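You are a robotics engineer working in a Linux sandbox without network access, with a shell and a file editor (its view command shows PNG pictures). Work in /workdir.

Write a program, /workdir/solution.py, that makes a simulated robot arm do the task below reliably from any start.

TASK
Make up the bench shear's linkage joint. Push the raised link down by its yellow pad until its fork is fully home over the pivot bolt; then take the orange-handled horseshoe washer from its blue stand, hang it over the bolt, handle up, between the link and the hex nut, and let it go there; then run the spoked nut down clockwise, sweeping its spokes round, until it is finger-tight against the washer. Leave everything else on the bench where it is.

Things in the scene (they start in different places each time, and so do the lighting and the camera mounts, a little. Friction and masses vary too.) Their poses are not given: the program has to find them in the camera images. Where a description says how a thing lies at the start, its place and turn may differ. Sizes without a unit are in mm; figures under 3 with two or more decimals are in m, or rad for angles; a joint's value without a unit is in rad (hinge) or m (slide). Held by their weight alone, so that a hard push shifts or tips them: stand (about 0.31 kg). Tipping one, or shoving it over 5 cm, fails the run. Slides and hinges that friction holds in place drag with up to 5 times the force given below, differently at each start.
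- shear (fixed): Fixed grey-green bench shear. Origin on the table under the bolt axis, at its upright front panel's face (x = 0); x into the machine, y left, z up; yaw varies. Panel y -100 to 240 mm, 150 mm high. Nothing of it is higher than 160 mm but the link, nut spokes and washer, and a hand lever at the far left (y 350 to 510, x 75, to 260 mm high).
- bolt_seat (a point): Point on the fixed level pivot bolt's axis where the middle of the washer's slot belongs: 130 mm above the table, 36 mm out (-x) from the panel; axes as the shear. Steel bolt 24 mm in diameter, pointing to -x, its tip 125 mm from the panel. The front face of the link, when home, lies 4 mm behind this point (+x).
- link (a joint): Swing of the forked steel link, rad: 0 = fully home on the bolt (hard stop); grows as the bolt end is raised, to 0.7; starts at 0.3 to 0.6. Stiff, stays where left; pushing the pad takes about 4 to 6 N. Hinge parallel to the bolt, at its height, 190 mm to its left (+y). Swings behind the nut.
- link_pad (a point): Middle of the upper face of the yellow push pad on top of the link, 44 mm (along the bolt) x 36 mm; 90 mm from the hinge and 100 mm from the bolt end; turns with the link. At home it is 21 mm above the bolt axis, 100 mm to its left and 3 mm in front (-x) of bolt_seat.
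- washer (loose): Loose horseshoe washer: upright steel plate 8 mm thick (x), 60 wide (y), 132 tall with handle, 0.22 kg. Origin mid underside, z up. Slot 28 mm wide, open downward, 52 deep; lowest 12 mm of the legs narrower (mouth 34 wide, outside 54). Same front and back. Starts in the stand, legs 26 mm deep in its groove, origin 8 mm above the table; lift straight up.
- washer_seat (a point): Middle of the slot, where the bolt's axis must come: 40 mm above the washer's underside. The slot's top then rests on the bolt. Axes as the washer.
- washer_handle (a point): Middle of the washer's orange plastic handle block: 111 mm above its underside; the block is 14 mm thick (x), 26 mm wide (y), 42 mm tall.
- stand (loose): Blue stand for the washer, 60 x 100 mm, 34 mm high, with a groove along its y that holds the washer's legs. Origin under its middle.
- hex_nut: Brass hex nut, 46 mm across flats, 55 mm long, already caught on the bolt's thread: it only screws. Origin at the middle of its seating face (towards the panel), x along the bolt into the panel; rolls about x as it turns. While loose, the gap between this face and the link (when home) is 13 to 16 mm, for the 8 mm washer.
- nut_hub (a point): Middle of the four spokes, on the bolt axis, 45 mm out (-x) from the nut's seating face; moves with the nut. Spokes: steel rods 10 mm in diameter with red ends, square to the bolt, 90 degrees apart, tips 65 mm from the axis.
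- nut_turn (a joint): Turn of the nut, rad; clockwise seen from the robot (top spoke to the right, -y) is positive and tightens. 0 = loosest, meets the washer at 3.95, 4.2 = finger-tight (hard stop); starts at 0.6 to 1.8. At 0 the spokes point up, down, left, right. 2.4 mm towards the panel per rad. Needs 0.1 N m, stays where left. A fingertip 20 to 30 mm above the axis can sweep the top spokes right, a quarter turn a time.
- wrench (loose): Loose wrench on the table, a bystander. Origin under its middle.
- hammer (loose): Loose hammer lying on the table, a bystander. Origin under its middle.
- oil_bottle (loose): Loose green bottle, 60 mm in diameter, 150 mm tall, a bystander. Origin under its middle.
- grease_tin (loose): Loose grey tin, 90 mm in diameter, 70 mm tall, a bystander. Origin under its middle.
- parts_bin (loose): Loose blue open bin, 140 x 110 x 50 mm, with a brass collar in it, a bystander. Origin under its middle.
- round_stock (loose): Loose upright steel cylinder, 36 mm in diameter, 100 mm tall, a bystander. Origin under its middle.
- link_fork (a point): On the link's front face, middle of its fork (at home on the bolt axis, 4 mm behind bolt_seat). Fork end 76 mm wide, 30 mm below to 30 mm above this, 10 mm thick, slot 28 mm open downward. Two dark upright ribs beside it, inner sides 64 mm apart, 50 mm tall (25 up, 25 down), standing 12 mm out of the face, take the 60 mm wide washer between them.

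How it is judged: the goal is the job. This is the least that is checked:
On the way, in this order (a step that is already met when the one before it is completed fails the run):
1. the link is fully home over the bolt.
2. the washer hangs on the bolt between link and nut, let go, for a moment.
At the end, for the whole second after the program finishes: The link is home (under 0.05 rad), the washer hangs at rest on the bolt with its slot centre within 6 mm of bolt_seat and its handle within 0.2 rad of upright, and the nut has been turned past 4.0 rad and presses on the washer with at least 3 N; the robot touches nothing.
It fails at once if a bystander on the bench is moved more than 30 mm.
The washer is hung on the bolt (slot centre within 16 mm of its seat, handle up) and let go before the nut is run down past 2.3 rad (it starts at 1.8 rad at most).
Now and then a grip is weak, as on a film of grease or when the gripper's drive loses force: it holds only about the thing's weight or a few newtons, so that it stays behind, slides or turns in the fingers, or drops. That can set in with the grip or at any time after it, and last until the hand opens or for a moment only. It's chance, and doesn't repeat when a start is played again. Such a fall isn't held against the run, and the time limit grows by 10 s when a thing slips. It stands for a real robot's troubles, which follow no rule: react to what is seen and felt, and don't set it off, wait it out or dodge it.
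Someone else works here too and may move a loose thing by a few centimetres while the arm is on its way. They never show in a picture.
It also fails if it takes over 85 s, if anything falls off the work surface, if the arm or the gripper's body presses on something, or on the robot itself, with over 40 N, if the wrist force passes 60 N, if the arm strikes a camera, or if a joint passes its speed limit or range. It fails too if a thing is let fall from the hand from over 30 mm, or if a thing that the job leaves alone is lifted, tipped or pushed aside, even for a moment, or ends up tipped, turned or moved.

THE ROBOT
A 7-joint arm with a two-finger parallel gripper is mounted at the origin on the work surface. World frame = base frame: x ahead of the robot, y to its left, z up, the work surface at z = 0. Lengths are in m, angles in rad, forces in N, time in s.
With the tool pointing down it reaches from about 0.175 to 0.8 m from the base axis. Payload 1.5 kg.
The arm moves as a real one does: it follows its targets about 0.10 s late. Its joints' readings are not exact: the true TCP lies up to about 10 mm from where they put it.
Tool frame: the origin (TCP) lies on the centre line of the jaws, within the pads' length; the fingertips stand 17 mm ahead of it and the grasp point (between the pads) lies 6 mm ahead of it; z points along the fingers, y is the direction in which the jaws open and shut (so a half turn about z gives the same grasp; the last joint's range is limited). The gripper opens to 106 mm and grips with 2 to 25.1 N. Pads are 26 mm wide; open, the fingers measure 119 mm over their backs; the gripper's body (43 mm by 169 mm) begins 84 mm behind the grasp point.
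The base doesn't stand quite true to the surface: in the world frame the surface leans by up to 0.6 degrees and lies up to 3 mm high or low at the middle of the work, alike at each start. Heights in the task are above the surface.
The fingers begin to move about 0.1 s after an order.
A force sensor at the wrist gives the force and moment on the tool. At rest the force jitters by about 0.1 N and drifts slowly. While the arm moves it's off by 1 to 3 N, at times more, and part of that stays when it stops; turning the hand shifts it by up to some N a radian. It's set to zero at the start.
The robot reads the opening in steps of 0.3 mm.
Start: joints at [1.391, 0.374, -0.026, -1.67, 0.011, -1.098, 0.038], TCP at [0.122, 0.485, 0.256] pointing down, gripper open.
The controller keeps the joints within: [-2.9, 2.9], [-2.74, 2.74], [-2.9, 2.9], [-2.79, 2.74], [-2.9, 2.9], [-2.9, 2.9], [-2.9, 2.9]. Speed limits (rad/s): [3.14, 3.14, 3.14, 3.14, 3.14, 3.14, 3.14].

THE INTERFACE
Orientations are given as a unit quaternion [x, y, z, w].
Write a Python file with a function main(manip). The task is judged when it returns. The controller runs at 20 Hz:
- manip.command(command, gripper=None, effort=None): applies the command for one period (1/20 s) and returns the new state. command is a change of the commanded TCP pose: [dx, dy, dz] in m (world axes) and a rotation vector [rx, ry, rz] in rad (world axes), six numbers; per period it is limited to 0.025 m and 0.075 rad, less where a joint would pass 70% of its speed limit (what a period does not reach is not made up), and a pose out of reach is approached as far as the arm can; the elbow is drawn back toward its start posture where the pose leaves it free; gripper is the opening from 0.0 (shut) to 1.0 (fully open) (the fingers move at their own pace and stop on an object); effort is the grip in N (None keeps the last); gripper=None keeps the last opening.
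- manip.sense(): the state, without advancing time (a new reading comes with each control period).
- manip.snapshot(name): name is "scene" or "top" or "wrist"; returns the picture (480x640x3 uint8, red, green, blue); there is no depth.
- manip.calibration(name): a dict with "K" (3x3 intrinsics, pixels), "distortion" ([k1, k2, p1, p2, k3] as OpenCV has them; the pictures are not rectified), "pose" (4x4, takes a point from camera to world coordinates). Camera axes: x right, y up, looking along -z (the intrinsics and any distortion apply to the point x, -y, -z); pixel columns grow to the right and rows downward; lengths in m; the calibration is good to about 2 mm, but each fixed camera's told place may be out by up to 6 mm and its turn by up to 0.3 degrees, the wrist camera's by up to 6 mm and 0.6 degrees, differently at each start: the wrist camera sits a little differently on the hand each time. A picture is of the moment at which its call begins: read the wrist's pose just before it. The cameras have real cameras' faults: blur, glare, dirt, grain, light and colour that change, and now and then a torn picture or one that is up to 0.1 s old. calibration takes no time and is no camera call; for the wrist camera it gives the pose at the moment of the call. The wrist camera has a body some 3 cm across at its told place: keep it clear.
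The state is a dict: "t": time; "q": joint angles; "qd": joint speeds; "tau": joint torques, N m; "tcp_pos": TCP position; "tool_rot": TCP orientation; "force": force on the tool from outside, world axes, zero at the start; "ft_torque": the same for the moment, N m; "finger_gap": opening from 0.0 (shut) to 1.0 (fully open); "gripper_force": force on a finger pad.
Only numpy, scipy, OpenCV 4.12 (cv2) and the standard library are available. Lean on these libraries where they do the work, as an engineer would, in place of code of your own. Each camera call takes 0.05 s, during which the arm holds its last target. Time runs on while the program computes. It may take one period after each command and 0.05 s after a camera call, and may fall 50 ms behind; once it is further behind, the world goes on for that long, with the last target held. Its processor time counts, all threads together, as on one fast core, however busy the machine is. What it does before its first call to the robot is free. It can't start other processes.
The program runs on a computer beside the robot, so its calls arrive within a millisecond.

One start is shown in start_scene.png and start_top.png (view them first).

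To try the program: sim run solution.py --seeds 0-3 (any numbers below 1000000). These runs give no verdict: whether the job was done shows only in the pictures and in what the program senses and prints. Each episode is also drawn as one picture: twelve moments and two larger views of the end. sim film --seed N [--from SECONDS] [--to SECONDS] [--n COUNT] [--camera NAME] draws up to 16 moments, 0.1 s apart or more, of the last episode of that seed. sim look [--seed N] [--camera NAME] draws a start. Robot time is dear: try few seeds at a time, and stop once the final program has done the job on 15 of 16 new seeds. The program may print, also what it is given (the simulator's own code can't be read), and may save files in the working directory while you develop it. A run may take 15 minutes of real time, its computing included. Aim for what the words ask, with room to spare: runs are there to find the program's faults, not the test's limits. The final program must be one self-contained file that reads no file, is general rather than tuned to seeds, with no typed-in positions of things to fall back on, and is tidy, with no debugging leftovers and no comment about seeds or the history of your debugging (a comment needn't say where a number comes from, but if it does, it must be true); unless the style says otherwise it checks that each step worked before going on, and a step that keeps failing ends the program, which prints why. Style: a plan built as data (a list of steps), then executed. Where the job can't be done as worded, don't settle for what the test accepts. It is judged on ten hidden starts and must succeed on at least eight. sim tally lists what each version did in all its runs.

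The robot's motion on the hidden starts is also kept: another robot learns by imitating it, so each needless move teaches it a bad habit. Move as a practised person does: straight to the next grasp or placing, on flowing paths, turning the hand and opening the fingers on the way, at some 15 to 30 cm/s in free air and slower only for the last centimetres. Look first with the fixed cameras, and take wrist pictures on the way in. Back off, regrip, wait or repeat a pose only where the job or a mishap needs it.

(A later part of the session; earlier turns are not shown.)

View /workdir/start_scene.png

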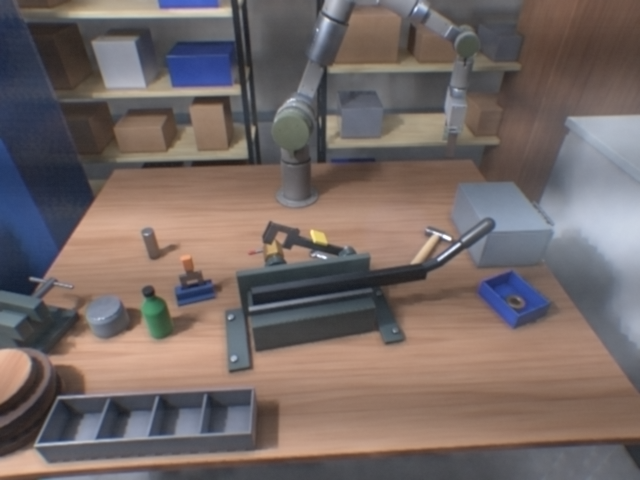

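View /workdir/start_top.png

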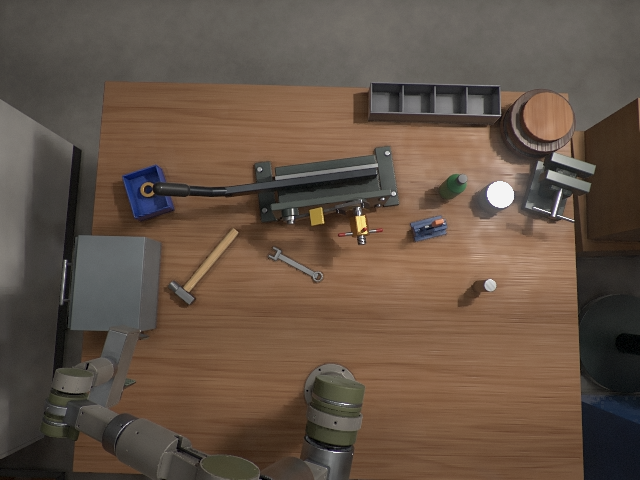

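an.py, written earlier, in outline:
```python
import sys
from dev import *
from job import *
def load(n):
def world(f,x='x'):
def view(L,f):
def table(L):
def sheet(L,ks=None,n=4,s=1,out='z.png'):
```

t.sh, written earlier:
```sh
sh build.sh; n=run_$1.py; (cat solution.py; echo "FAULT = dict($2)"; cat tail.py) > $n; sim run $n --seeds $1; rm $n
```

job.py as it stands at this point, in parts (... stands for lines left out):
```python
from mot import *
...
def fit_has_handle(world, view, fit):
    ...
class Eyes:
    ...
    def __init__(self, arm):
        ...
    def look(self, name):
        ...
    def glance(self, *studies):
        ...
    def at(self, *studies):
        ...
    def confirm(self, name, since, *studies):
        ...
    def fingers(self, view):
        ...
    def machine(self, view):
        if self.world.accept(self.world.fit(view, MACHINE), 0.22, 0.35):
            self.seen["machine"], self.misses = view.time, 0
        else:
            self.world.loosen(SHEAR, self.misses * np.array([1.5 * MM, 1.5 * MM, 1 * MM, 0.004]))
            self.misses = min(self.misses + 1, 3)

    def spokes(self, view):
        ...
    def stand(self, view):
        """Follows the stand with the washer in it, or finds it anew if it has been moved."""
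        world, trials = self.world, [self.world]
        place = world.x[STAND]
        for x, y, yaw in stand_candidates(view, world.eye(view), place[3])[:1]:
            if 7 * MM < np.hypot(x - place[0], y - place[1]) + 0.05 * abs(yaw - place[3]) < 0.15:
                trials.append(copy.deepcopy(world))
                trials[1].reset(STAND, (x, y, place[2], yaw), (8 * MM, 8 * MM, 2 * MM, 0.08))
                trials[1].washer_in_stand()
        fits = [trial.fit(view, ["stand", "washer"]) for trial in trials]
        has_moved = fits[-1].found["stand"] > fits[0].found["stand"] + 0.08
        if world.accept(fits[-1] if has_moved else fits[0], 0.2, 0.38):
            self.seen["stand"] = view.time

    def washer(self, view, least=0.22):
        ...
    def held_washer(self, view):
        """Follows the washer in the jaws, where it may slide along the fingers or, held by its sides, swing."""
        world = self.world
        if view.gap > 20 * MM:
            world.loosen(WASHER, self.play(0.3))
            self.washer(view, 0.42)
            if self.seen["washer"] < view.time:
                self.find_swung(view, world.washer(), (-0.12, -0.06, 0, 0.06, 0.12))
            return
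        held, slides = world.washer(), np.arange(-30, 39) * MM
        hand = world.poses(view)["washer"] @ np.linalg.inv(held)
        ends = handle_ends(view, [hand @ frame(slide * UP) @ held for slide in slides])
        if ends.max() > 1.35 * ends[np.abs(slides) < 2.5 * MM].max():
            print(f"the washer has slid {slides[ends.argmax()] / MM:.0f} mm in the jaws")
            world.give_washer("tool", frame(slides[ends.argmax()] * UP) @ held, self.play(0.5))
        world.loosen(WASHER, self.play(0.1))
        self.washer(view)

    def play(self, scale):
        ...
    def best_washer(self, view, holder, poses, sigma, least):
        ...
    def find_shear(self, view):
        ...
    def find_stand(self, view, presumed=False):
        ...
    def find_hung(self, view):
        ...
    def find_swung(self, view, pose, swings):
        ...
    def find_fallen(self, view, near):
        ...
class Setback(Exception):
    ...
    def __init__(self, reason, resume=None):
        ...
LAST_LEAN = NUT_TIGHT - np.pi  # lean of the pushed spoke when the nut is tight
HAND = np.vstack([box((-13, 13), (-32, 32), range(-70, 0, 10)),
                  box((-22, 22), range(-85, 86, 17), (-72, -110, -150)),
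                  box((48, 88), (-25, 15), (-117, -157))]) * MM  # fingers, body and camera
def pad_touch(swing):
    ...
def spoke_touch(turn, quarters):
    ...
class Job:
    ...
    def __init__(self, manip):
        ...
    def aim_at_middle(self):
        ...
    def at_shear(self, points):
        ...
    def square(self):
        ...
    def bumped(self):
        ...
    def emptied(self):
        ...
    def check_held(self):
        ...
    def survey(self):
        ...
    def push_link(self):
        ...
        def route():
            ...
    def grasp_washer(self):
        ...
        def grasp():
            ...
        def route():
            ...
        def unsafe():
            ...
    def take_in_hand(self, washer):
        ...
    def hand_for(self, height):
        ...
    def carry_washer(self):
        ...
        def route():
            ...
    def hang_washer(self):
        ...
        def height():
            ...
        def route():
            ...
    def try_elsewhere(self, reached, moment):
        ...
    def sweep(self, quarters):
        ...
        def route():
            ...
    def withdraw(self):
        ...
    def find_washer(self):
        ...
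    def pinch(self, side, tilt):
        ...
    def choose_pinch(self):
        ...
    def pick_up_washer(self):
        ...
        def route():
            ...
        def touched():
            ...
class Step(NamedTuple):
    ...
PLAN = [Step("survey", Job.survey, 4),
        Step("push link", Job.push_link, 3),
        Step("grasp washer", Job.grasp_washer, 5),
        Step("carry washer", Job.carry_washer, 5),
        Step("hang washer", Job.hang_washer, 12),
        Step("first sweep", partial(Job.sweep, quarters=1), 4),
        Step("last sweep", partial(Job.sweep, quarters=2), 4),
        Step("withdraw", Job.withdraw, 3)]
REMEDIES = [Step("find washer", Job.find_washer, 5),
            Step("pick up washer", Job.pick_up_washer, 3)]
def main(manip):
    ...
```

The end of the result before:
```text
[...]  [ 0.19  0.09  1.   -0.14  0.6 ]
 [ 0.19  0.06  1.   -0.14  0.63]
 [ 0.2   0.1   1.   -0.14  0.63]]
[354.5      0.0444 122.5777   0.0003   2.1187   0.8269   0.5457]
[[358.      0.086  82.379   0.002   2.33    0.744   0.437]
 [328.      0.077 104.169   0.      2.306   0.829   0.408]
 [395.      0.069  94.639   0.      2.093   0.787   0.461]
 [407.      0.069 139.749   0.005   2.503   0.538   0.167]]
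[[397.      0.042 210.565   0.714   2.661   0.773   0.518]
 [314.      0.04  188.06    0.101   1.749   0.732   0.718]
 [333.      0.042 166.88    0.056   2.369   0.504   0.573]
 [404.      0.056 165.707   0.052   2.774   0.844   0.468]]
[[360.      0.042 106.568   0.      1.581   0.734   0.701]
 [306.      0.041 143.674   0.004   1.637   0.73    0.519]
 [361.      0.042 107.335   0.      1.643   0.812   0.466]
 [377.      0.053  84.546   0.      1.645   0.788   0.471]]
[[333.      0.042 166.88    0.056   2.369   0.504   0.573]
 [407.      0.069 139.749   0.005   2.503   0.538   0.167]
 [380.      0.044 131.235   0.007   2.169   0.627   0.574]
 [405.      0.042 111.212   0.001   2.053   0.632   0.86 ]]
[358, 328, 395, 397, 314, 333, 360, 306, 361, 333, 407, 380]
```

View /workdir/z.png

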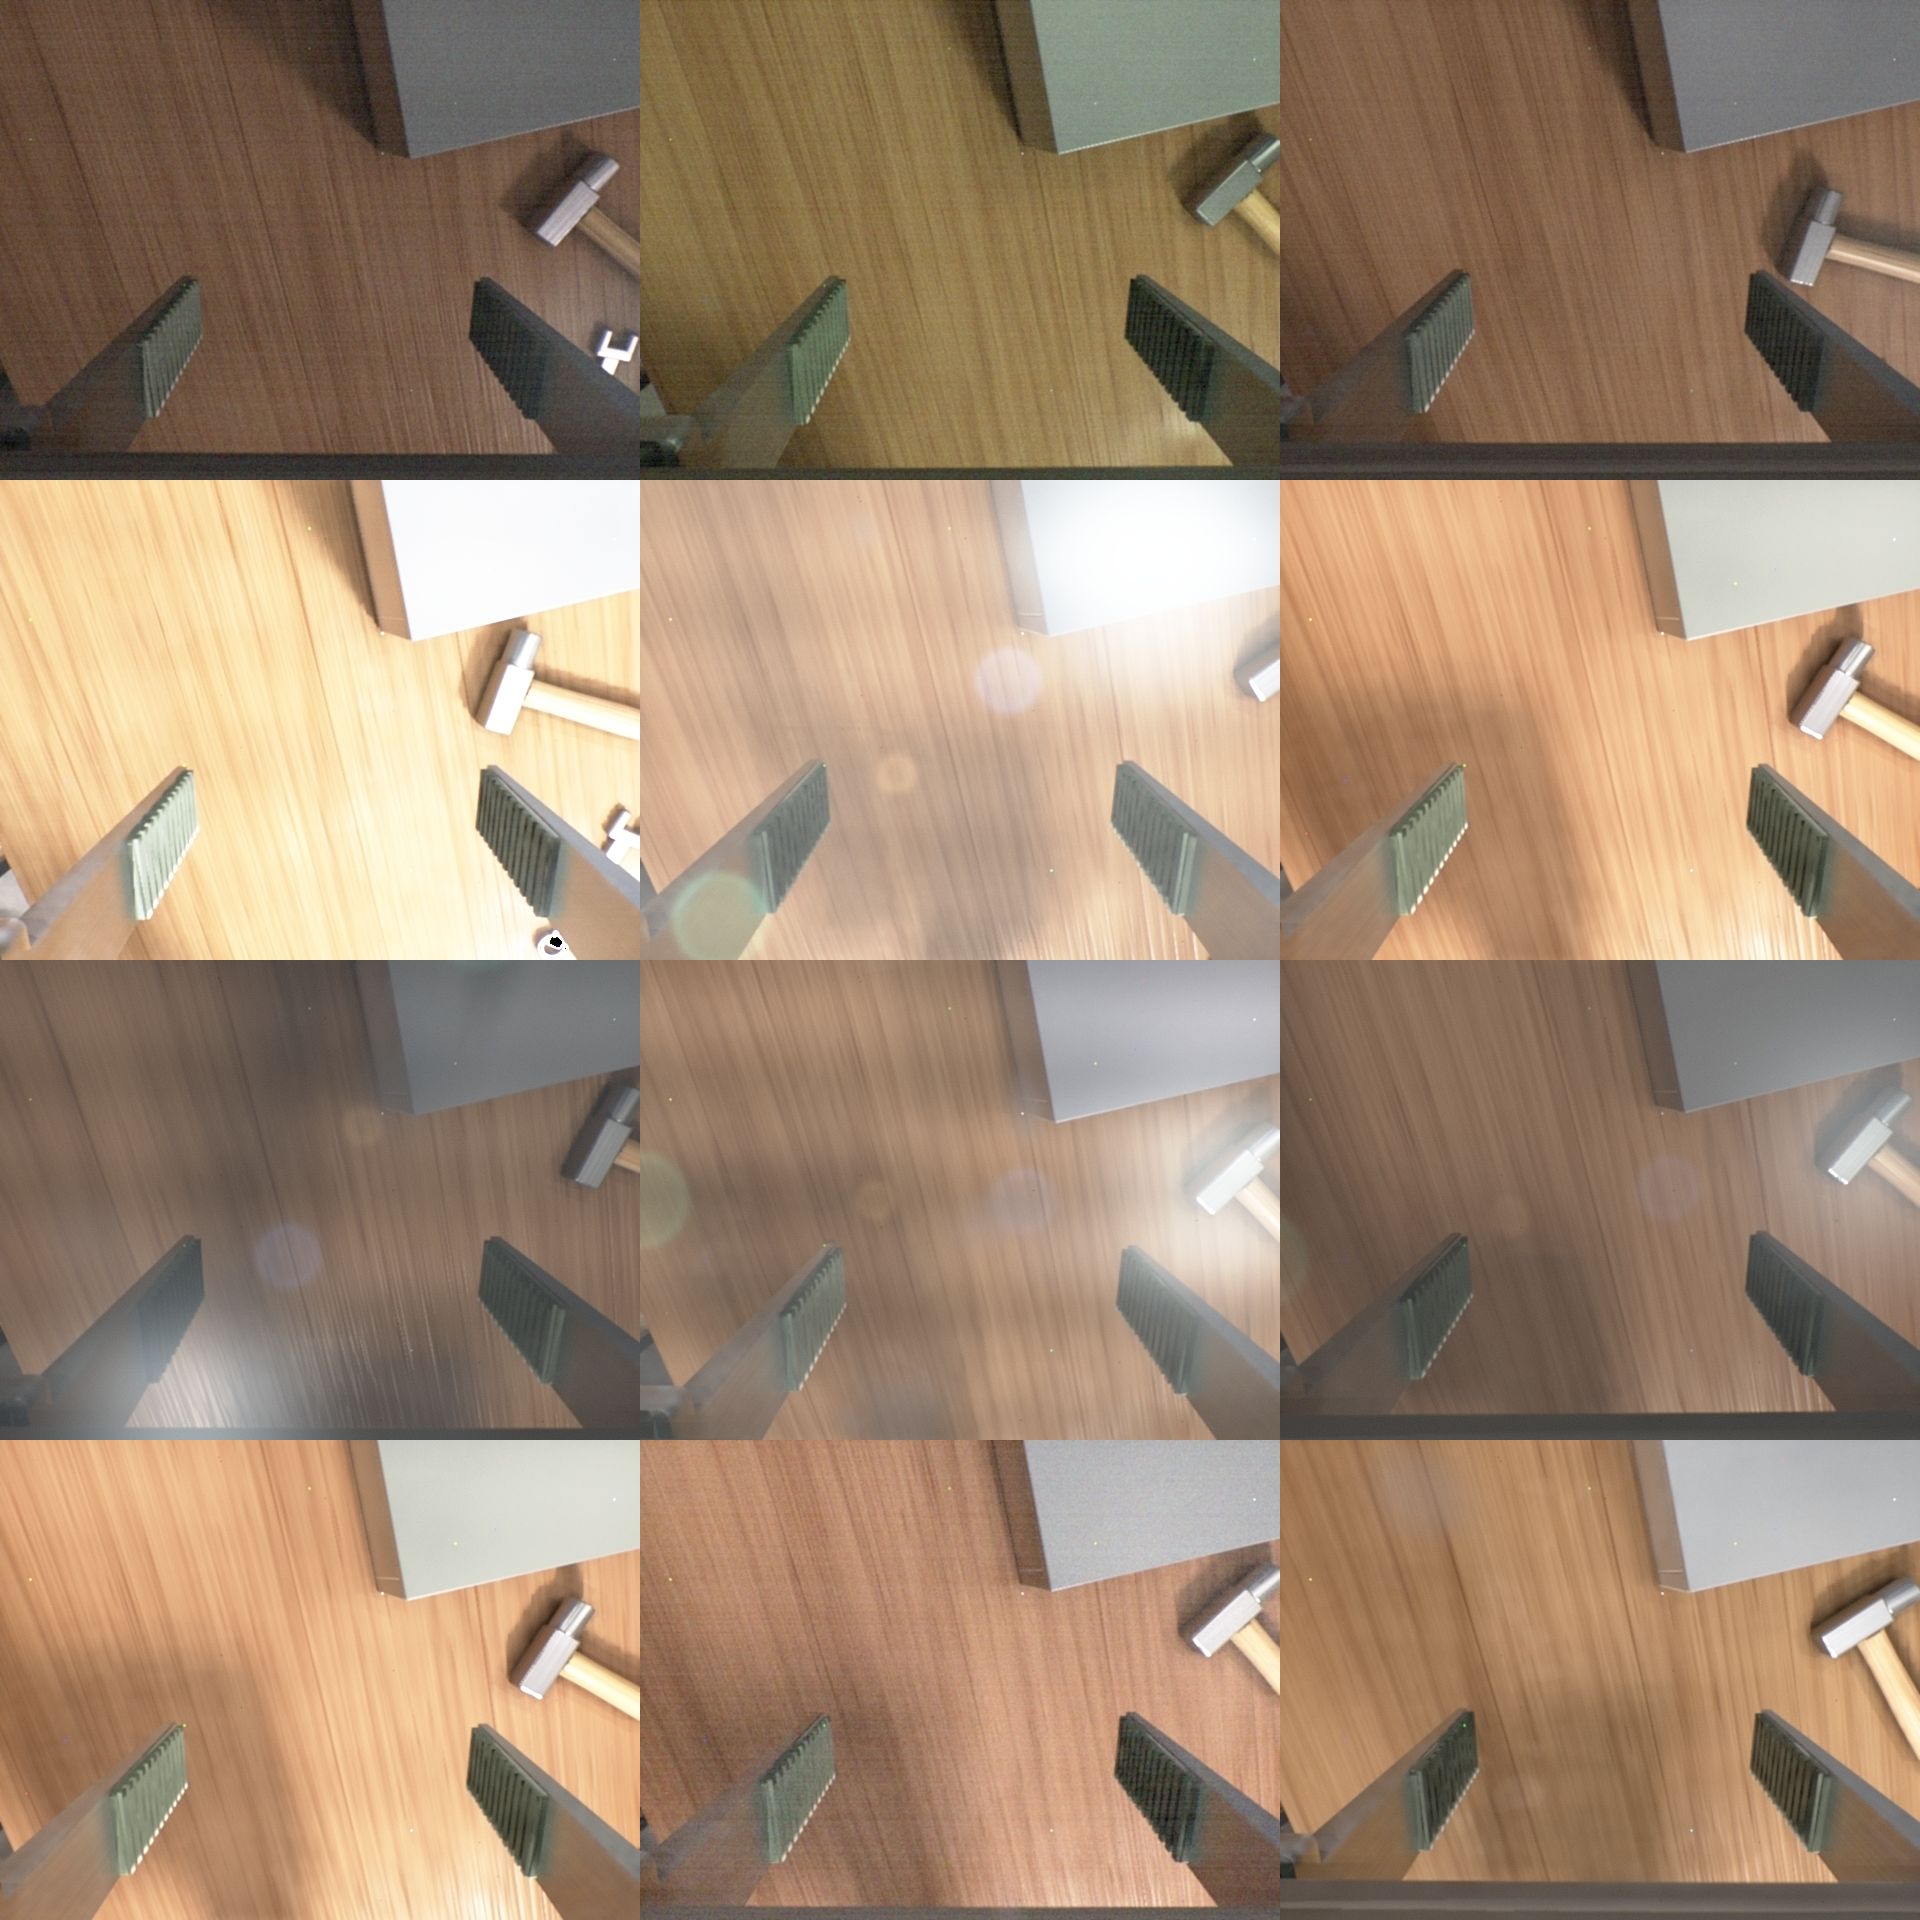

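```bash
cd /workdir && for s in 105 358 397 360; do sh t.sh $s "" | grep -v -e drawn -e '^1 run'; done
```

```text
seed 105: ran (22.42 s, 0.12 s of it while the program computed)
  peaks (forces smoothed over 0.04 s; joint_speed as a share of its limit): {'wrist_N': 21.39, 'joint_speed': 0.28}
  printed:
    LOG r1934859
      0.0 s  survey
      0.2 s  push link
    link pushed to -0.001 rad, pressing with 21 N
      5.1 s  grasp washer
      9.3 s  carry washer
     12.5 s  hang washer
     14.4 s  first sweep
    nut swept to 2.64 rad, pressing with 4 N
     17.4 s  last sweep
    nut swept to 4.24 rad, pressing with 18 N
     20.1 s  withdraw
    seen: link -0.006 rad, nut 4.23 rad, washer 0.7 mm from its seat and leaning 0.06 rad
    done
seed 358: ran (21.93 s, 0.13 s of it while the program computed)
  peaks (forces smoothed over 0.04 s; joint_speed as a share of its limit): {'wrist_N': 20.12, 'joint_speed': 0.29}
  printed:
    LOG r2019977
      0.0 s  survey
      0.2 s  push link
    link pushed to -0.015 rad, pressing with 19 N
      5.0 s  grasp washer
      9.3 s  carry washer
     12.5 s  hang washer
     14.6 s  first sweep
    nut swept to 2.65 rad, pressing with 2 N
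     16.9 s  last sweep
    nut swept to 4.26 rad, pressing with 18 N
     19.6 s  withdraw
    seen: link -0.012 rad, nut 4.16 rad, washer 1.0 mm from its seat and leaning 0.06 rad
    done
seed 397: ran (20.61 s, 0.11 s of it while the program computed)
  peaks (forces smoothed over 0.04 s; joint_speed as a share of its limit): {'wrist_N': 22.46, 'joint_speed': 0.27}
  printed:
    LOG r2101956
      0.0 s  survey
      0.2 s  push link
    link pushed to 0.004 rad, pressing with 20 N
      5.0 s  grasp washer
      8.3 s  carry washer
     10.7 s  hang washer
    the washer has slid -12 mm in the jaws
     12.7 s  first sweep
    nut swept to 2.64 rad, pressing with 3 N
     15.6 s  last sweep
    nut swept to 4.23 rad, pressing with 22 N
     18.3 s  withdraw
    seen: link 0.006 rad, nut 4.20 rad, washer 0.5 mm from its seat and leaning 0.06 rad
    done
seed 360: ran (22.77 s, 0.07 s of it while the program computed)
  peaks (forces smoothed over 0.04 s; joint_speed as a share of its limit): {'wrist_N': 18.59, 'joint_speed': 0.37}
  printed:
    LOG r2180840
      0.0 s  survey
      0.1 s  push link
    link pushed to 0.005 rad, pressing with 20 N
      5.0 s  grasp washer
      9.3 s  carry washer
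     12.5 s  hang washer
     14.4 s  first sweep
    nut swept to 2.64 rad, pressing with 3 N
     17.3 s  last sweep
    nut swept to 4.19 rad, pressing with 17 N
     19.9 s  withdraw
    the last pictures do not confirm what was felt
    done
```

```bash
cd /workdir && for r in r2019977 r2101956 r2180840; do echo $r; python3 an.py $r | grep -v '^0 ' | cut -c1-150; cp z.png z_$r.png; done
```

View /workdir/z_r2180840.png

```text
r2019977
1 0.18 finge:0.75 finge:0.44 cpu34 v0.00 age0.000 [-0.8  0.1 -2.8  0.7 -1.9 -4.7]
2 2.83 shear:0.27 link:0.23 nut:0.17 cpu72 v0.20 age0.036 [609.1  68.7  -2.6  29.9  -2.3   1.8] [0.513 1.568]
3 3.18 shear:0.28 link:0.41 nut:0.55 cpu60 v0.12 age0.003 [608.9  68.5   1.   29.9  -6.8   3.8] [0.512 1.569]
4 3.53 shear:0.25 link:0.37 nut:0.40 cpu71 v0.09 age0.001 [609.   68.5   0.9  29.6  -7.2   3.6] [0.513 1.58 ]
5 5.38 shear:0.22 link:0.39 nut:0.36 cpu66 v0.18 age-0.003 [609.   69.4   0.7  29.7  -4.9   4.9] [-0.012  1.567]
6 7.28 stand:0.49 washe:0.43 cpu52 v0.26 age0.005 [ 525.2 -389.    -1.   135.6] [ 1.  -0.4  0.   0.  -1.3  2.1]
6 7.28 stand:0.51 washe:0.46 cpu48 v0.26 age0.031 [ 525.3 -381.6   -0.1  126.5] [ 0.9 -0.7  0.  -0.   3.4  0.3]
7 7.63 stand:0.41 washe:0.40 cpu44 v0.29 age0.000 [ 525.5 -390.8   -0.7  142.9] [ 1.  -0.5  0.   0.  -1.   1.8]
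8 7.98 stand:0.51 washe:0.70 cpu36 v0.16 age0.007 [ 526.3 -388.1   -0.3  139.8] [ 1.  -0.5 -0.   0.1  4.2 -0.7]
9 8.33 stand:0.54 washe:0.69 cpu68 v0.10 age0.014 [ 526.8 -388.3   -0.8  136.7] [ 1.  -0.6  0.   0.1  5.7 -0.8]
10 8.68 stand:0.55 washe:0.75 cpu36 v0.10 age0.028 [ 527.2 -388.2   -2.2  135.1] [ 1.  -0.5 -0.   0.1  6.7 -0.1]
11 8.88 finge:0.23 finge:0.62 cpu31 v0.04 age0.000 [-1.   0.  -2.9  0.1 -1.6 -7.5]
12 9.68 washe:0.64 cpu20 v0.16 age0.000 [ 527.2 -388.3   -2.1  134.4] [ 0.2 -0.  -0.3  0.7 -0.9  0.4]
13 11.58 shear:0.48 link:0.34 nut:0.41 cpu62 v0.26 age0.042 [611.   76.3  -0.2  31.1  -2.    6.4] [-0.008  1.566]
13 11.58 washe:0.46 cpu32 v0.26 age0.042 [ 527.2 -388.3   -2.   134.5] [ 0.2  0.  -0.5  0.8 -0.8  0.3]
14 11.93 shear:0.37 link:0.65 nut:0.42 cpu70 v0.17 age-0.012 [609.8  71.6  -0.7  32.7  -1.5   4.9] [-0.007  1.556]
14 11.93 washe:0.63 cpu24 v0.17 age-0.012 [ 527.2 -388.3   -2.   135.3] [ 0.3  0.1 -0.5  1.  -0.7  0.4]
15 12.28 shear:0.31 link:0.65 nut:0.39 cpu87 v0.07 age-0.001 [609.8  69.4  -0.2  32.4  -2.2   3.9] [-0.008  1.554]
15 12.28 washe:0.65 cpu32 v0.07 age-0.001 [ 527.1 -388.3   -2.   135.3] [ 0.3  0.1 -0.6  1.1 -0.8  0.6]
16 14.28 washe:0.50 cpu24 v0.01 age-0.000 [ 527.2 -388.3   -2.   135.4] [ 0.2  0.2 -0.6  0.6 -0.6  0.4]
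17 14.93 washe:0.71 cpu30 v0.17 age-0.015 [ 527.2 -388.3   -2.   135.4] [ 0.6 -1.1 -0.  13.4  4.7  0.6]
18 15.48 shear:0.28 link:0.43 nut:0.19 cpu88 v0.15 age0.030 [610.   69.7  -0.5  31.8  -2.1   3.5] [-0.017  1.554]
18 15.48 washe:0.25 cpu51 v0.15 age0.029 [ 527.2 -388.3   -2.   135.8] [ 0.5 -2.2 -0.1 28.6  6.8  3.6]
19 15.83 shear:0.33 link:0.35 nut:0.35 cpu56 v0.12 age-0.005 [609.6  69.6  -0.6  33.   -1.8   3.6] [-0.009  1.552]
19 15.83 washe:0.44 cpu25 v0.12 age0.009 [ 527.2 -388.3   -2.   135.8] [ 0.6 -3.  -0.  41.   7.4 -1. ]
20 17.78 shear:0.30 link:0.37 nut:0.43 cpu76 v0.13 age0.004 [609.7  68.7  -0.2  33.   -2.    3.8] [-0.011  2.673]
20 17.78 washe:0.39 cpu31 v0.13 age0.003 [ 527.2 -388.2   -2.   135.8] [ 0.1 -3.4 -0.1 42.7  6.5 -2.6]
21 20.48 shear:0.42 link:0.38 nut:0.29 cpu80 v0.02 age0.010 [609.9  69.2  -0.2  33.2  -2.5   3.3] [-0.012  4.167]
21 20.48 washe:0.44 cpu36 v0.02 age0.009 [ 527.2 -388.3   -2.   135.8] [-0.2 -5.1 -0.1 59.4  2.5  0.4]
r2101956
1 0.16 finge:0.78 finge:0.53 cpu51 v0.00 age-0.000 [-0.9 -2.7  3.3  1.  -2.2 -0.6]
2 2.81 shear:0.54 link:0.40 nut:0.31 cpu74 v0.19 age0.014 [569.6  27.3  -0.5  64.7  -3.4   7.5] [0.54 0.88]
3 3.16 shear:0.48 link:0.43 nut:0.61 cpu66 v0.12 age-0.002 [570.   25.   -1.3  57.6  -2.3  10.5] [0.54  0.864]
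4 3.51 shear:0.38 link:0.42 nut:0.66 cpu67 v0.11 age0.006 [569.7  25.9  -1.2  56.9  -1.5  11. ] [0.538 0.864]
5 5.31 shear:0.42 link:0.40 nut:0.48 cpu59 v0.17 age0.017 [570.3  26.7  -0.6  57.6  -1.4  10.3] [0.017 0.864]
6 6.26 stand:0.55 washe:0.54 cpu44 v0.26 age0.012 [ 535.9 -198.3    0.7 -262.6] [0.2 0.2 0.  0.  1.1 0.7]
7 6.61 stand:0.69 washe:0.51 cpu44 v0.27 age0.002 [ 535.5 -199.2    0.7 -268. ] [ 0.3  0.3  0.  -0.   0.5  1.9]
8 6.96 stand:0.68 washe:0.60 cpu36 v0.15 age0.025 [ 535.8 -200.1   -0.5 -269.8] [ 0.4  0.3  0.  -0.1  2.1  1.9]
9 7.31 stand:0.66 washe:0.75 cpu44 v0.11 age0.032 [ 536.1 -199.2   -1.6 -271.1] [ 0.3  0.2  0.  -0.1  2.4  2.1]
10 7.66 stand:0.68 washe:0.76 cpu40 v0.10 age-0.001 [ 536.4 -198.8   -1.5 -271.8] [ 0.3  0.1 -0.  -0.1  2.5  2. ]
11 7.86 finge:0.38 finge:0.76 cpu32 v0.05 age0.000 [-0.3 -3.2  3.4 -2.7 -5.4 -0.1]
12 8.66 washe:0.70 cpu20 v0.15 age0.000 [ 536.3 -198.9   -1.5 -273.7] [ 0.4 -0.1 -0.3 -0.3 -0.8  0.4]
13 9.81 shear:0.53 link:0.27 nut:0.37 cpu74 v0.27 age0.004 [569.9  28.8  -4.4  54.2   1.4   9.3] [0.015 0.864]
13 9.81 washe:0.59 cpu24 v0.27 age0.004 [ 536.4 -198.8   -1.4 -273.6] [ 0.4 -0.1 -0.5  0.3 -0.3 -0.2]
14 10.16 shear:0.56 link:0.59 nut:0.54 cpu67 v0.14 age-0.011 [569.4  29.2  -3.6  55.3   2.6   8.9] [0.013 0.865]
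14 10.16 washe:0.60 cpu24 v0.14 age-0.011 [ 536.3 -198.8   -1.4 -273.4] [ 0.4 -0.1 -0.7  0.7 -0.3 -0.3]
15 10.51 shear:0.54 link:0.57 nut:0.53 cpu78 v0.06 age-0.011 [569.7  27.7  -2.9  54.4   2.5   8.7] [0.012 0.866]
15 10.51 washe:0.61 cpu28 v0.06 age-0.011 [ 536.4 -198.8   -1.4 -273.4] [ 0.4 -0.1 -0.9  1.4 -0.4 -0.2]
16 12.36 washe:0.43 cpu36 v0.03 age0.000 [ 536.4 -198.8   -1.4 -273.6] [ 0.   0.3  0.  -0.1  0.1  0. ]
17 13.01 washe:0.63 cpu48 v0.17 age0.006 [ 536.4 -198.8   -1.4 -273.6] [ 0.4 -0.1  0.   2.6 -0.6 -2.1]
18 13.71 shear:0.37 link:0.49 nut:0.45 cpu80 v0.14 age-0.002 [569.7  27.5  -3.   53.6   2.8   8.4] [0.009 0.865]
18 13.71 washe:0.34 cpu31 v0.14 age-0.002 [ 536.4 -198.8   -1.4 -273.4] [ 0.1 -0.6 -0.   6.8  0.6 -0.1]
19 14.06 shear:0.29 link:0.43 nut:0.57 cpu104 v0.11 age0.028 [570.1  26.9  -2.7  54.    2.8   8.4] [0.007 0.866]
19 14.06 washe:0.34 cpu44 v0.11 age0.027 [ 536.4 -198.9   -1.4 -273.4] [ 0.2 -0.4  0.   1.5  0.3  1. ]
20 16.51 shear:0.28 link:0.44 nut:0.39 cpu84 v0.12 age0.007 [570.1  26.9  -2.9  54.7   2.6   8.3] [0.006 2.513]
20 16.51 shear:0.25 link:0.50 nut:0.51 cpu68 v0.12 age-0.000 [570.1  26.9  -2.7  54.7   2.8   8.4] [0.006 2.693]
20 16.51 shear:0.25 link:0.50 nut:0.51 cpu72 v0.12 age-0.000 [570.1  26.9  -2.7  54.7   2.8   8.4] [0.006 2.693]
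20 16.51 washe:0.30 cpu20 v0.12 age-0.001 [ 536.4 -198.9   -1.4 -273.4] [ 0.2 -0.4  0.   0.6  0.7  0.5]
21 19.16 shear:0.50 link:0.57 nut:0.46 cpu56 v0.02 age0.008 [570.   27.2  -2.6  54.7   2.7   8.1] [0.006 4.115]
21 19.16 shear:0.50 link:0.57 nut:0.40 cpu60 v0.02 age0.009 [569.9  27.2  -2.5  54.6   2.4   8.1] [0.006 4.205]
21 19.16 shear:0.50 link:0.57 nut:0.40 cpu56 v0.02 age0.009 [569.9  27.2  -2.5  54.6   2.4   8.1] [0.006 4.205]
21 19.16 washe:0.43 cpu43 v0.02 age0.009 [ 536.4 -198.9   -1.3 -273.6] [ 0.3 -4.9 -0.  63.7  7.  -1.6]
r2180840
1 0.12 finge:0.74 finge:0.70 cpu36 v0.00 age-0.000 [-3.2  0.   1.6 -3.2 -0.1 -2.2]
2 2.98 shear:0.38 link:0.42 nut:0.44 cpu60 v0.18 age0.030 [ 559.7   77.    -0.7 -240.7   -6.7    4.1] [0.434 0.898]
3 3.33 shear:0.24 link:0.33 nut:0.54 cpu55 v0.12 age-0.011 [ 559.    78.4   -0.7 -239.5   -6.3    3.8] [0.435 0.893]
4 3.67 shear:0.31 link:0.48 nut:0.52 cpu68 v0.11 age0.002 [ 558.9   80.    -0.4 -238.3   -4.6    4.3] [0.435 0.893]
5 5.33 shear:0.29 link:0.35 nut:0.30 cpu64 v0.17 age0.002 [ 558.9   80.3   -0.4 -239.    -4.     4.1] [-0.001  0.893]
6 7.28 stand:0.31 washe:0.29 cpu56 v0.26 age-0.005 [ 482.  -380.6   -0.3  680.2] [-0.   0.3 -0.   0.   7.9 -2.7]
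7 7.62 stand:0.53 washe:0.28 cpu60 v0.26 age-0.006 [ 482.  -379.2    0.4  676.9] [-0.1  0.2  0.   0.   6.2 -3.8]
7 7.62 stand:0.54 washe:0.33 cpu48 v0.26 age0.005 [ 481.9 -376.3    0.1  673.8] [ 0.2  0.2  0.   0.  -4.7 -1.6]
8 7.97 stand:0.39 washe:0.38 cpu72 v0.15 age0.016 [ 481.8 -376.5   -1.5  680. ] [-0.4  0.1 -0.  -0.   2.2 -4.1]
9 8.32 stand:0.59 washe:0.57 cpu56 v0.11 age0.014 [ 482.5 -376.    -1.2  680. ] [-0.3  0.  -0.  -0.   4.5 -0.1]
10 8.68 stand:0.61 washe:0.48 cpu32 v0.09 age0.010 [ 482.7 -376.1   -1.4  680.3] [-0.3  0.1 -0.  -0.   4.1  1.1]
11 8.88 finge:0.59 finge:0.59 cpu28 v0.04 age0.000 [-3.7 -0.2  1.5 -5.   1.9 -4.7]
12 9.68 washe:0.39 cpu32 v0.17 age0.000 [ 482.6 -376.3   -1.2  681.5] [ 0.1 -0.1 -0.2 -0.3 -0.1  0.2]
13 11.62 shear:0.52 link:0.36 nut:0.57 cpu58 v0.26 age0.002 [ 559.4   80.3   -3.9 -237.7   -0.6    7.1] [-0.007  0.892]
13 11.62 washe:0.41 cpu36 v0.26 age0.002 [ 482.6 -376.3   -1.2  681.4] [ 0.  -0.2 -0.3  0.1 -1.1  0.2]
14 11.97 shear:0.40 link:0.36 nut:0.21 cpu71 v0.12 age-0.017 [ 559.5   81.7   -3.4 -241.5   -0.4    6.6] [-0.008  0.893]
14 11.97 washe:0.30 cpu28 v0.12 age-0.000 [ 482.6 -376.3   -1.2  681.4] [ 0.1 -0.2 -0.4  0.5 -0.9  0.4]
15 12.32 shear:0.37 link:0.26 nut:0.20 cpu72 v0.07 age-0.013 [ 558.8   79.7   -3.9 -238.6   -1.9    6.3] [-0.008  0.894]
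15 12.32 washe:0.31 cpu36 v0.07 age0.000 [ 482.6 -376.3   -1.1  681.3] [ 0.1 -0.2 -0.5  0.4 -0.7  0.4]
16 14.12 washe:0.30 cpu28 v0.01 age0.000 [ 482.6 -376.3   -1.1  681.3] [ 0.1 -0.2 -0.7  0.5 -0.4  0.3]
17 14.78 washe:0.44 cpu32 v0.17 age-0.029 [ 482.7 -376.3   -1.1  681.2] [ 0.5 -0.4 -0.   6.3  1.   2.7]
18 15.47 shear:0.20 link:0.18 nut:0.23 cpu80 v0.14 age0.016 [ 559.5   79.9   -4.4 -232.7   -0.9    5.8] [-0.002  0.891]
18 15.47 washe:0.39 cpu40 v0.14 age-0.006 [ 482.7 -376.3   -1.1  681.2] [ 0.6 -2.5 -0.1 35.7  1.7 -1.5]
19 15.82 shear:0.24 link:0.38 nut:0.24 cpu80 v0.11 age-0.028 [ 559.8   80.5   -4.2 -239.1   -1.9    5.8] [-0.013  0.89 ]
19 15.82 washe:0.45 cpu47 v0.11 age-0.000 [ 482.7 -376.3   -1.1  681.2] [ 0.6 -2.7 -0.  38.5  2.1 -2.9]
20 18.23 shear:0.17 link:0.26 nut:0.38 cpu72 v0.12 age0.004 [ 559.3   79.6   -1.8 -239.4   -0.7    5.1] [-0.005  2.742]
20 18.23 washe:0.53 cpu36 v0.12 age0.002 [ 482.7 -376.3   -1.1  681.2] [ 0.6 -2.7 -0.1 39.6  2.4 -3. ]
21 20.82 shear:0.34 link:0.26 nut:0.07 cpu52 v0.03 age0.012 [ 559.2   79.4   -1.8 -243.1   -5.1    6.2] [-0.004  3.671]
21 20.82 shear:0.35 link:0.20 nut:0.23 cpu48 v0.03 age0.010 [ 559.5   79.3   -2.2 -243.2   -4.6    6. ] [-0.004  4.22 ]
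21 20.82 shear:0.35 link:0.20 nut:0.23 cpu44 v0.03 age0.010 [ 559.5   79.3   -2.2 -243.2   -4.6    6. ] [-0.004  4.22 ]
21 20.82 washe:0.47 cpu23 v0.03 age-0.000 [ 482.7 -376.3   -1.1  681.2] [-0.1 -2.4 -0.  34.5  0.  -0.6]
22 21.07 shear:0.35 link:0.34 nut:0.07 cpu60 v0.00 age0.001 [ 559.1   79.5   -1.  -241.1   -3.1    5.3] [-0.005  3.666]
22 21.07 shear:0.35 link:0.28 nut:0.23 cpu56 v0.00 age0.001 [ 559.3   79.3   -1.5 -240.9   -3.2    5.4] [-0.003  4.239]
22 21.07 shear:0.35 link:0.28 nut:0.23 cpu60 v0.00 age0.001 [ 559.3   79.3   -1.5 -240.9   -3.2    5.4] [-0.003  4.239]
22 21.07 washe:0.50 cpu27 v0.00 age-0.000 [ 482.7 -376.3   -1.1  681.2] [-0.1 -2.6 -0.  38.2 -0.  -0.2]
23 21.32 shear:0.36 link:0.26 nut:0.23 cpu72 v0.00 age0.001 [ 559.3   79.2   -1.9 -241.5   -2.9    5.6] [-0.004  4.228]
23 21.32 washe:0.51 cpu35 v0.00 age-0.000 [ 482.7 -376.3   -1.1  681.2] [-0.1 -2.7 -0.  39.   0.2 -0.1]
```

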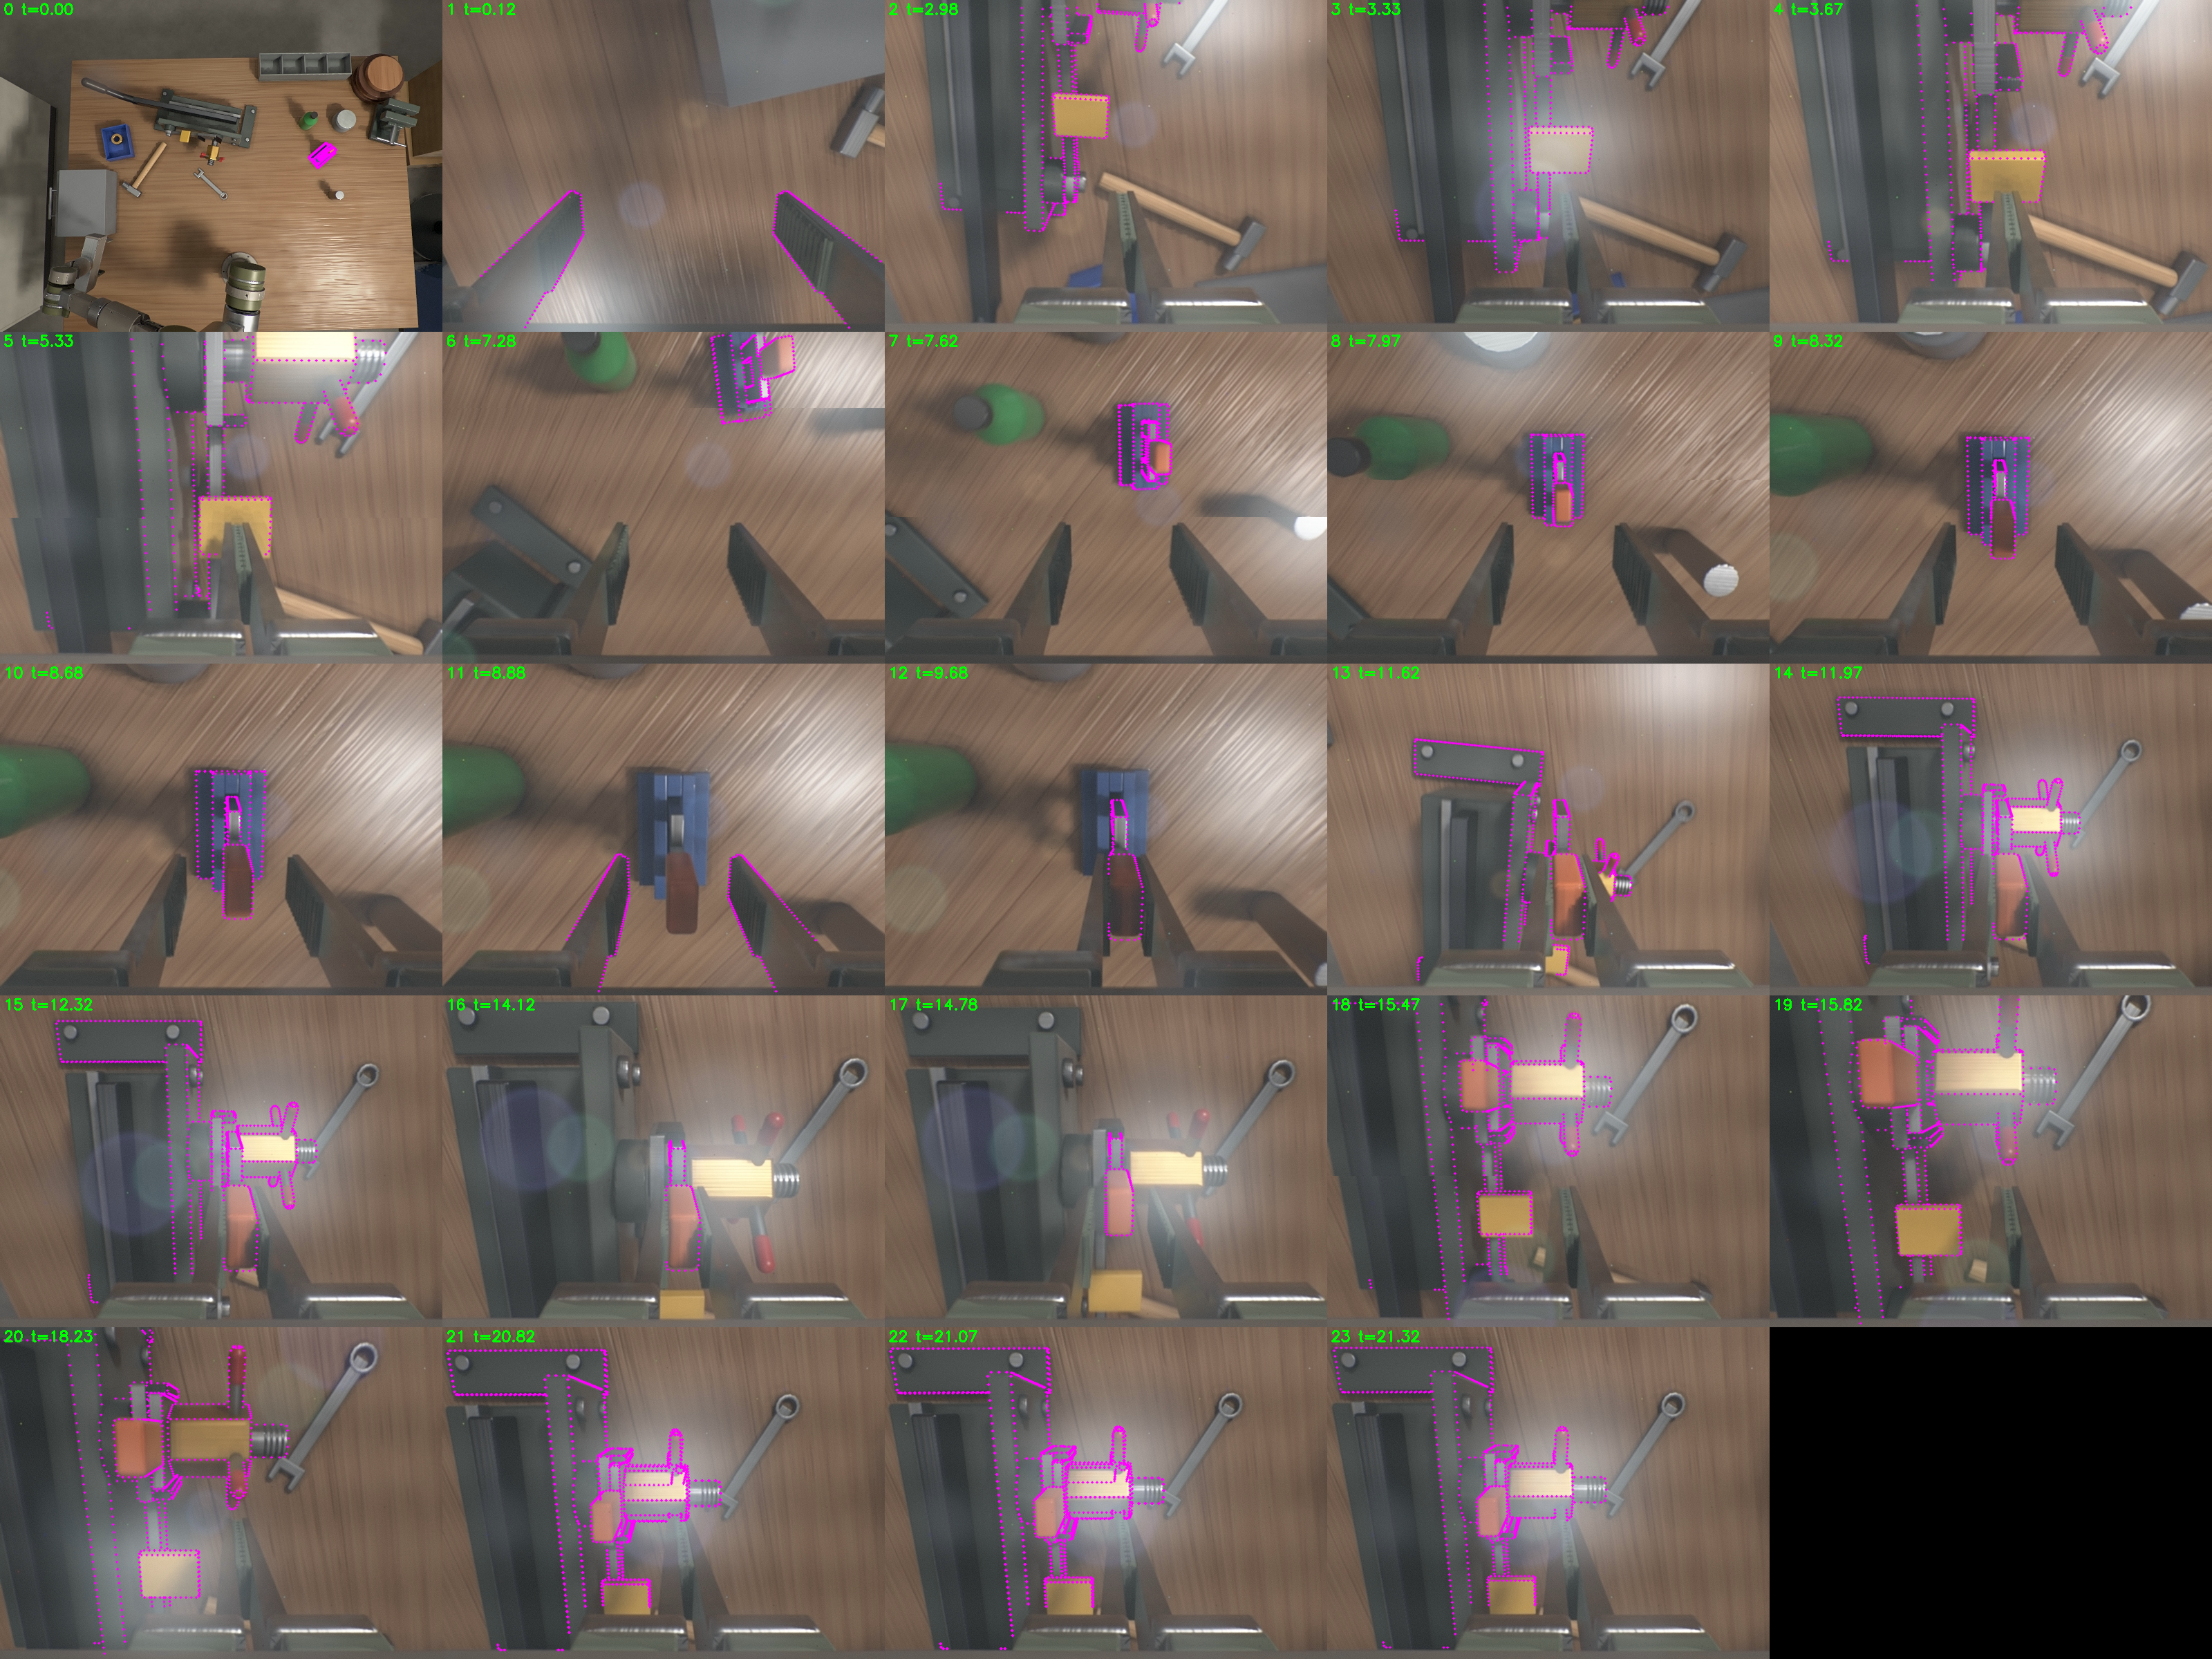

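```bash
cd /workdir && python3 - <<'E'
def sub(f,a,b):
    s=open(f).read(); assert a in s,(f,a); open(f,'w').write(s.replace(a,b,1))
sub('job.py','self.world.fit(view, MACHINE), 0.22, 0.35)','self.world.fit(view, MACHINE), 0.17, 0.27)')
sub('job.py','fits[0], 0.2, 0.38)','fits[0], 0.2, 0.34)')
sub('job.py','''        if ends.max() > 1.35 * ends[np.abs(slides) < 2.5 * MM].max():
            print(f"the washer has slid {slides[ends.argmax()] / MM:.0f} mm in the jaws")
            world.give_washer("tool", frame(slides[ends.argmax()] * UP) @ held, self.play(0.5))
''','''        if ends.max() > 1.35 * ends[np.abs(slides) < 2.5 * MM].max():
            slide, slid = slides[ends.argmax()], copy.deepcopy(world)
            slid.give_washer("tool", frame(slide * UP) @ held, self.play(0.5))
            if slid.fit(view, ["washer"]).found["washer"] > world.fit(view, ["washer"]).found["washer"]:
                print(f"the washer has slid {slide / MM:.0f} mm in the jaws")
                world.give_washer("tool", slid.washer_base, self.play(0.5))
''')
E
cat > m15.py <<'E'
from an import *
import io,contextlib
from multiprocessing import Pool
cv2.setNumThreads(1)
def one(n):
    L=load(n);out=[];done=set()
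    for f in L['f']:
        v=view(L,f)
        if f['holder']!='tool' or f['bodies']!=['washer'] or v.gap>.02 or f['k'] in done: continue
        done.add(f['k']); row=[]
        if n=='r2101956' and f['k']==16: f=dict(f,base=prev['base'],x0=np.r_[f['x0'][:18],prev['x'][18:24],f['x0'][24:]],P0=prev['P0'])
        prev=f
        for s in (0,4,8,15,24,-8):
            e=Eyes(None);w=e.world=world(f,'x0');true=w.washer()
            if s: w.washer_base=frame((0,0,-s*MM))@w.washer_base
            b=io.StringIO()
            with contextlib.redirect_stdout(b): e.held_washer(v)
            row.append((w.washer()[2,3]-true[2,3])/MM)
        out.append(row)
    return n,np.array(out)
with Pool(4) as p:
    for n,o in p.map(one,sys.argv[1:]): print(n);print(o.round(0).T)
E
python3 m15.py r2019977 r2101956 r2180840 r1934859 r9996522 r9852189 r9919916
```

```text
r2019977
[[ 0.  0.  0.  0.  0.]
 [-4.  0. -4. -4. -4.]
 [ 0.  0. -1.  0. -1.]
 [ 0.  0. -1.  0. -1.]
 [ 0.  0. -1.  0. -1.]
 [ 0.  0. -1.  0. -1.]]
r2101956
[[  0.   0.   0.   0.  -0.]
 [ -4.  -4.  -4.  -4.  -4.]
 [  1.  -2.  -1.  -2.  -8.]
 [  1.  -2.  -1.  -2. -15.]
 [  1.  -2.  -1.  -2. -12.]
 [  1.  -2.  -1.  -2.   8.]]
r2180840
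[[  0.   0.   0.   0.   0.]
 [ -4.   4.  -4.   3.   3.]
 [ -8.   4.   4.   3.   3.]
 [-15.   4.   4.   3.   3.]
 [-24.   4.   4.   3.   3.]
 [  2.   8.   8.   3.   3.]]
r1934859
[[ 0.  0.  0.  0.  0.]
 [-3. -4. -4. -0. -4.]
 [ 0. -0. -0. -0.  0.]
 [ 0. -0. -0. -0.  0.]
 [ 0. -0. -0. -0.  0.]
 [ 0. -0. -0. -0.  0.]]
r9996522
[[ 0.  0.  0.  0.  0.]
 [-4. -4. -4. -4.  1.]
 [ 1.  0.  0.  0.  1.]
 [ 1.  0.  0.  0.  1.]
 [ 1.  0.  0.  0.  1.]
 [ 8.  0.  0.  0.  1.]]
r9852189
[[ 0.  0.  0.  0.  0.]
 [-4.  1.  1.  1. -4.]
 [ 0.  1.  1.  1. -8.]
 [ 0.  1.  1.  1. -9.]
 [ 0.  1.  1.  1. -9.]
 [ 0.  1.  1.  1. -9.]]
r9919916
[[  0.   0.   0.   0.   0.]
 [ -4.   1.   2.   2.   2.]
 [  2.   1.   2.   2.   2.]
 [  2.   1.   2.   2.   2.]
 [-24.   1.   2.   2.   2.]
 [  2.   1.   2.   2.   2.]]
```

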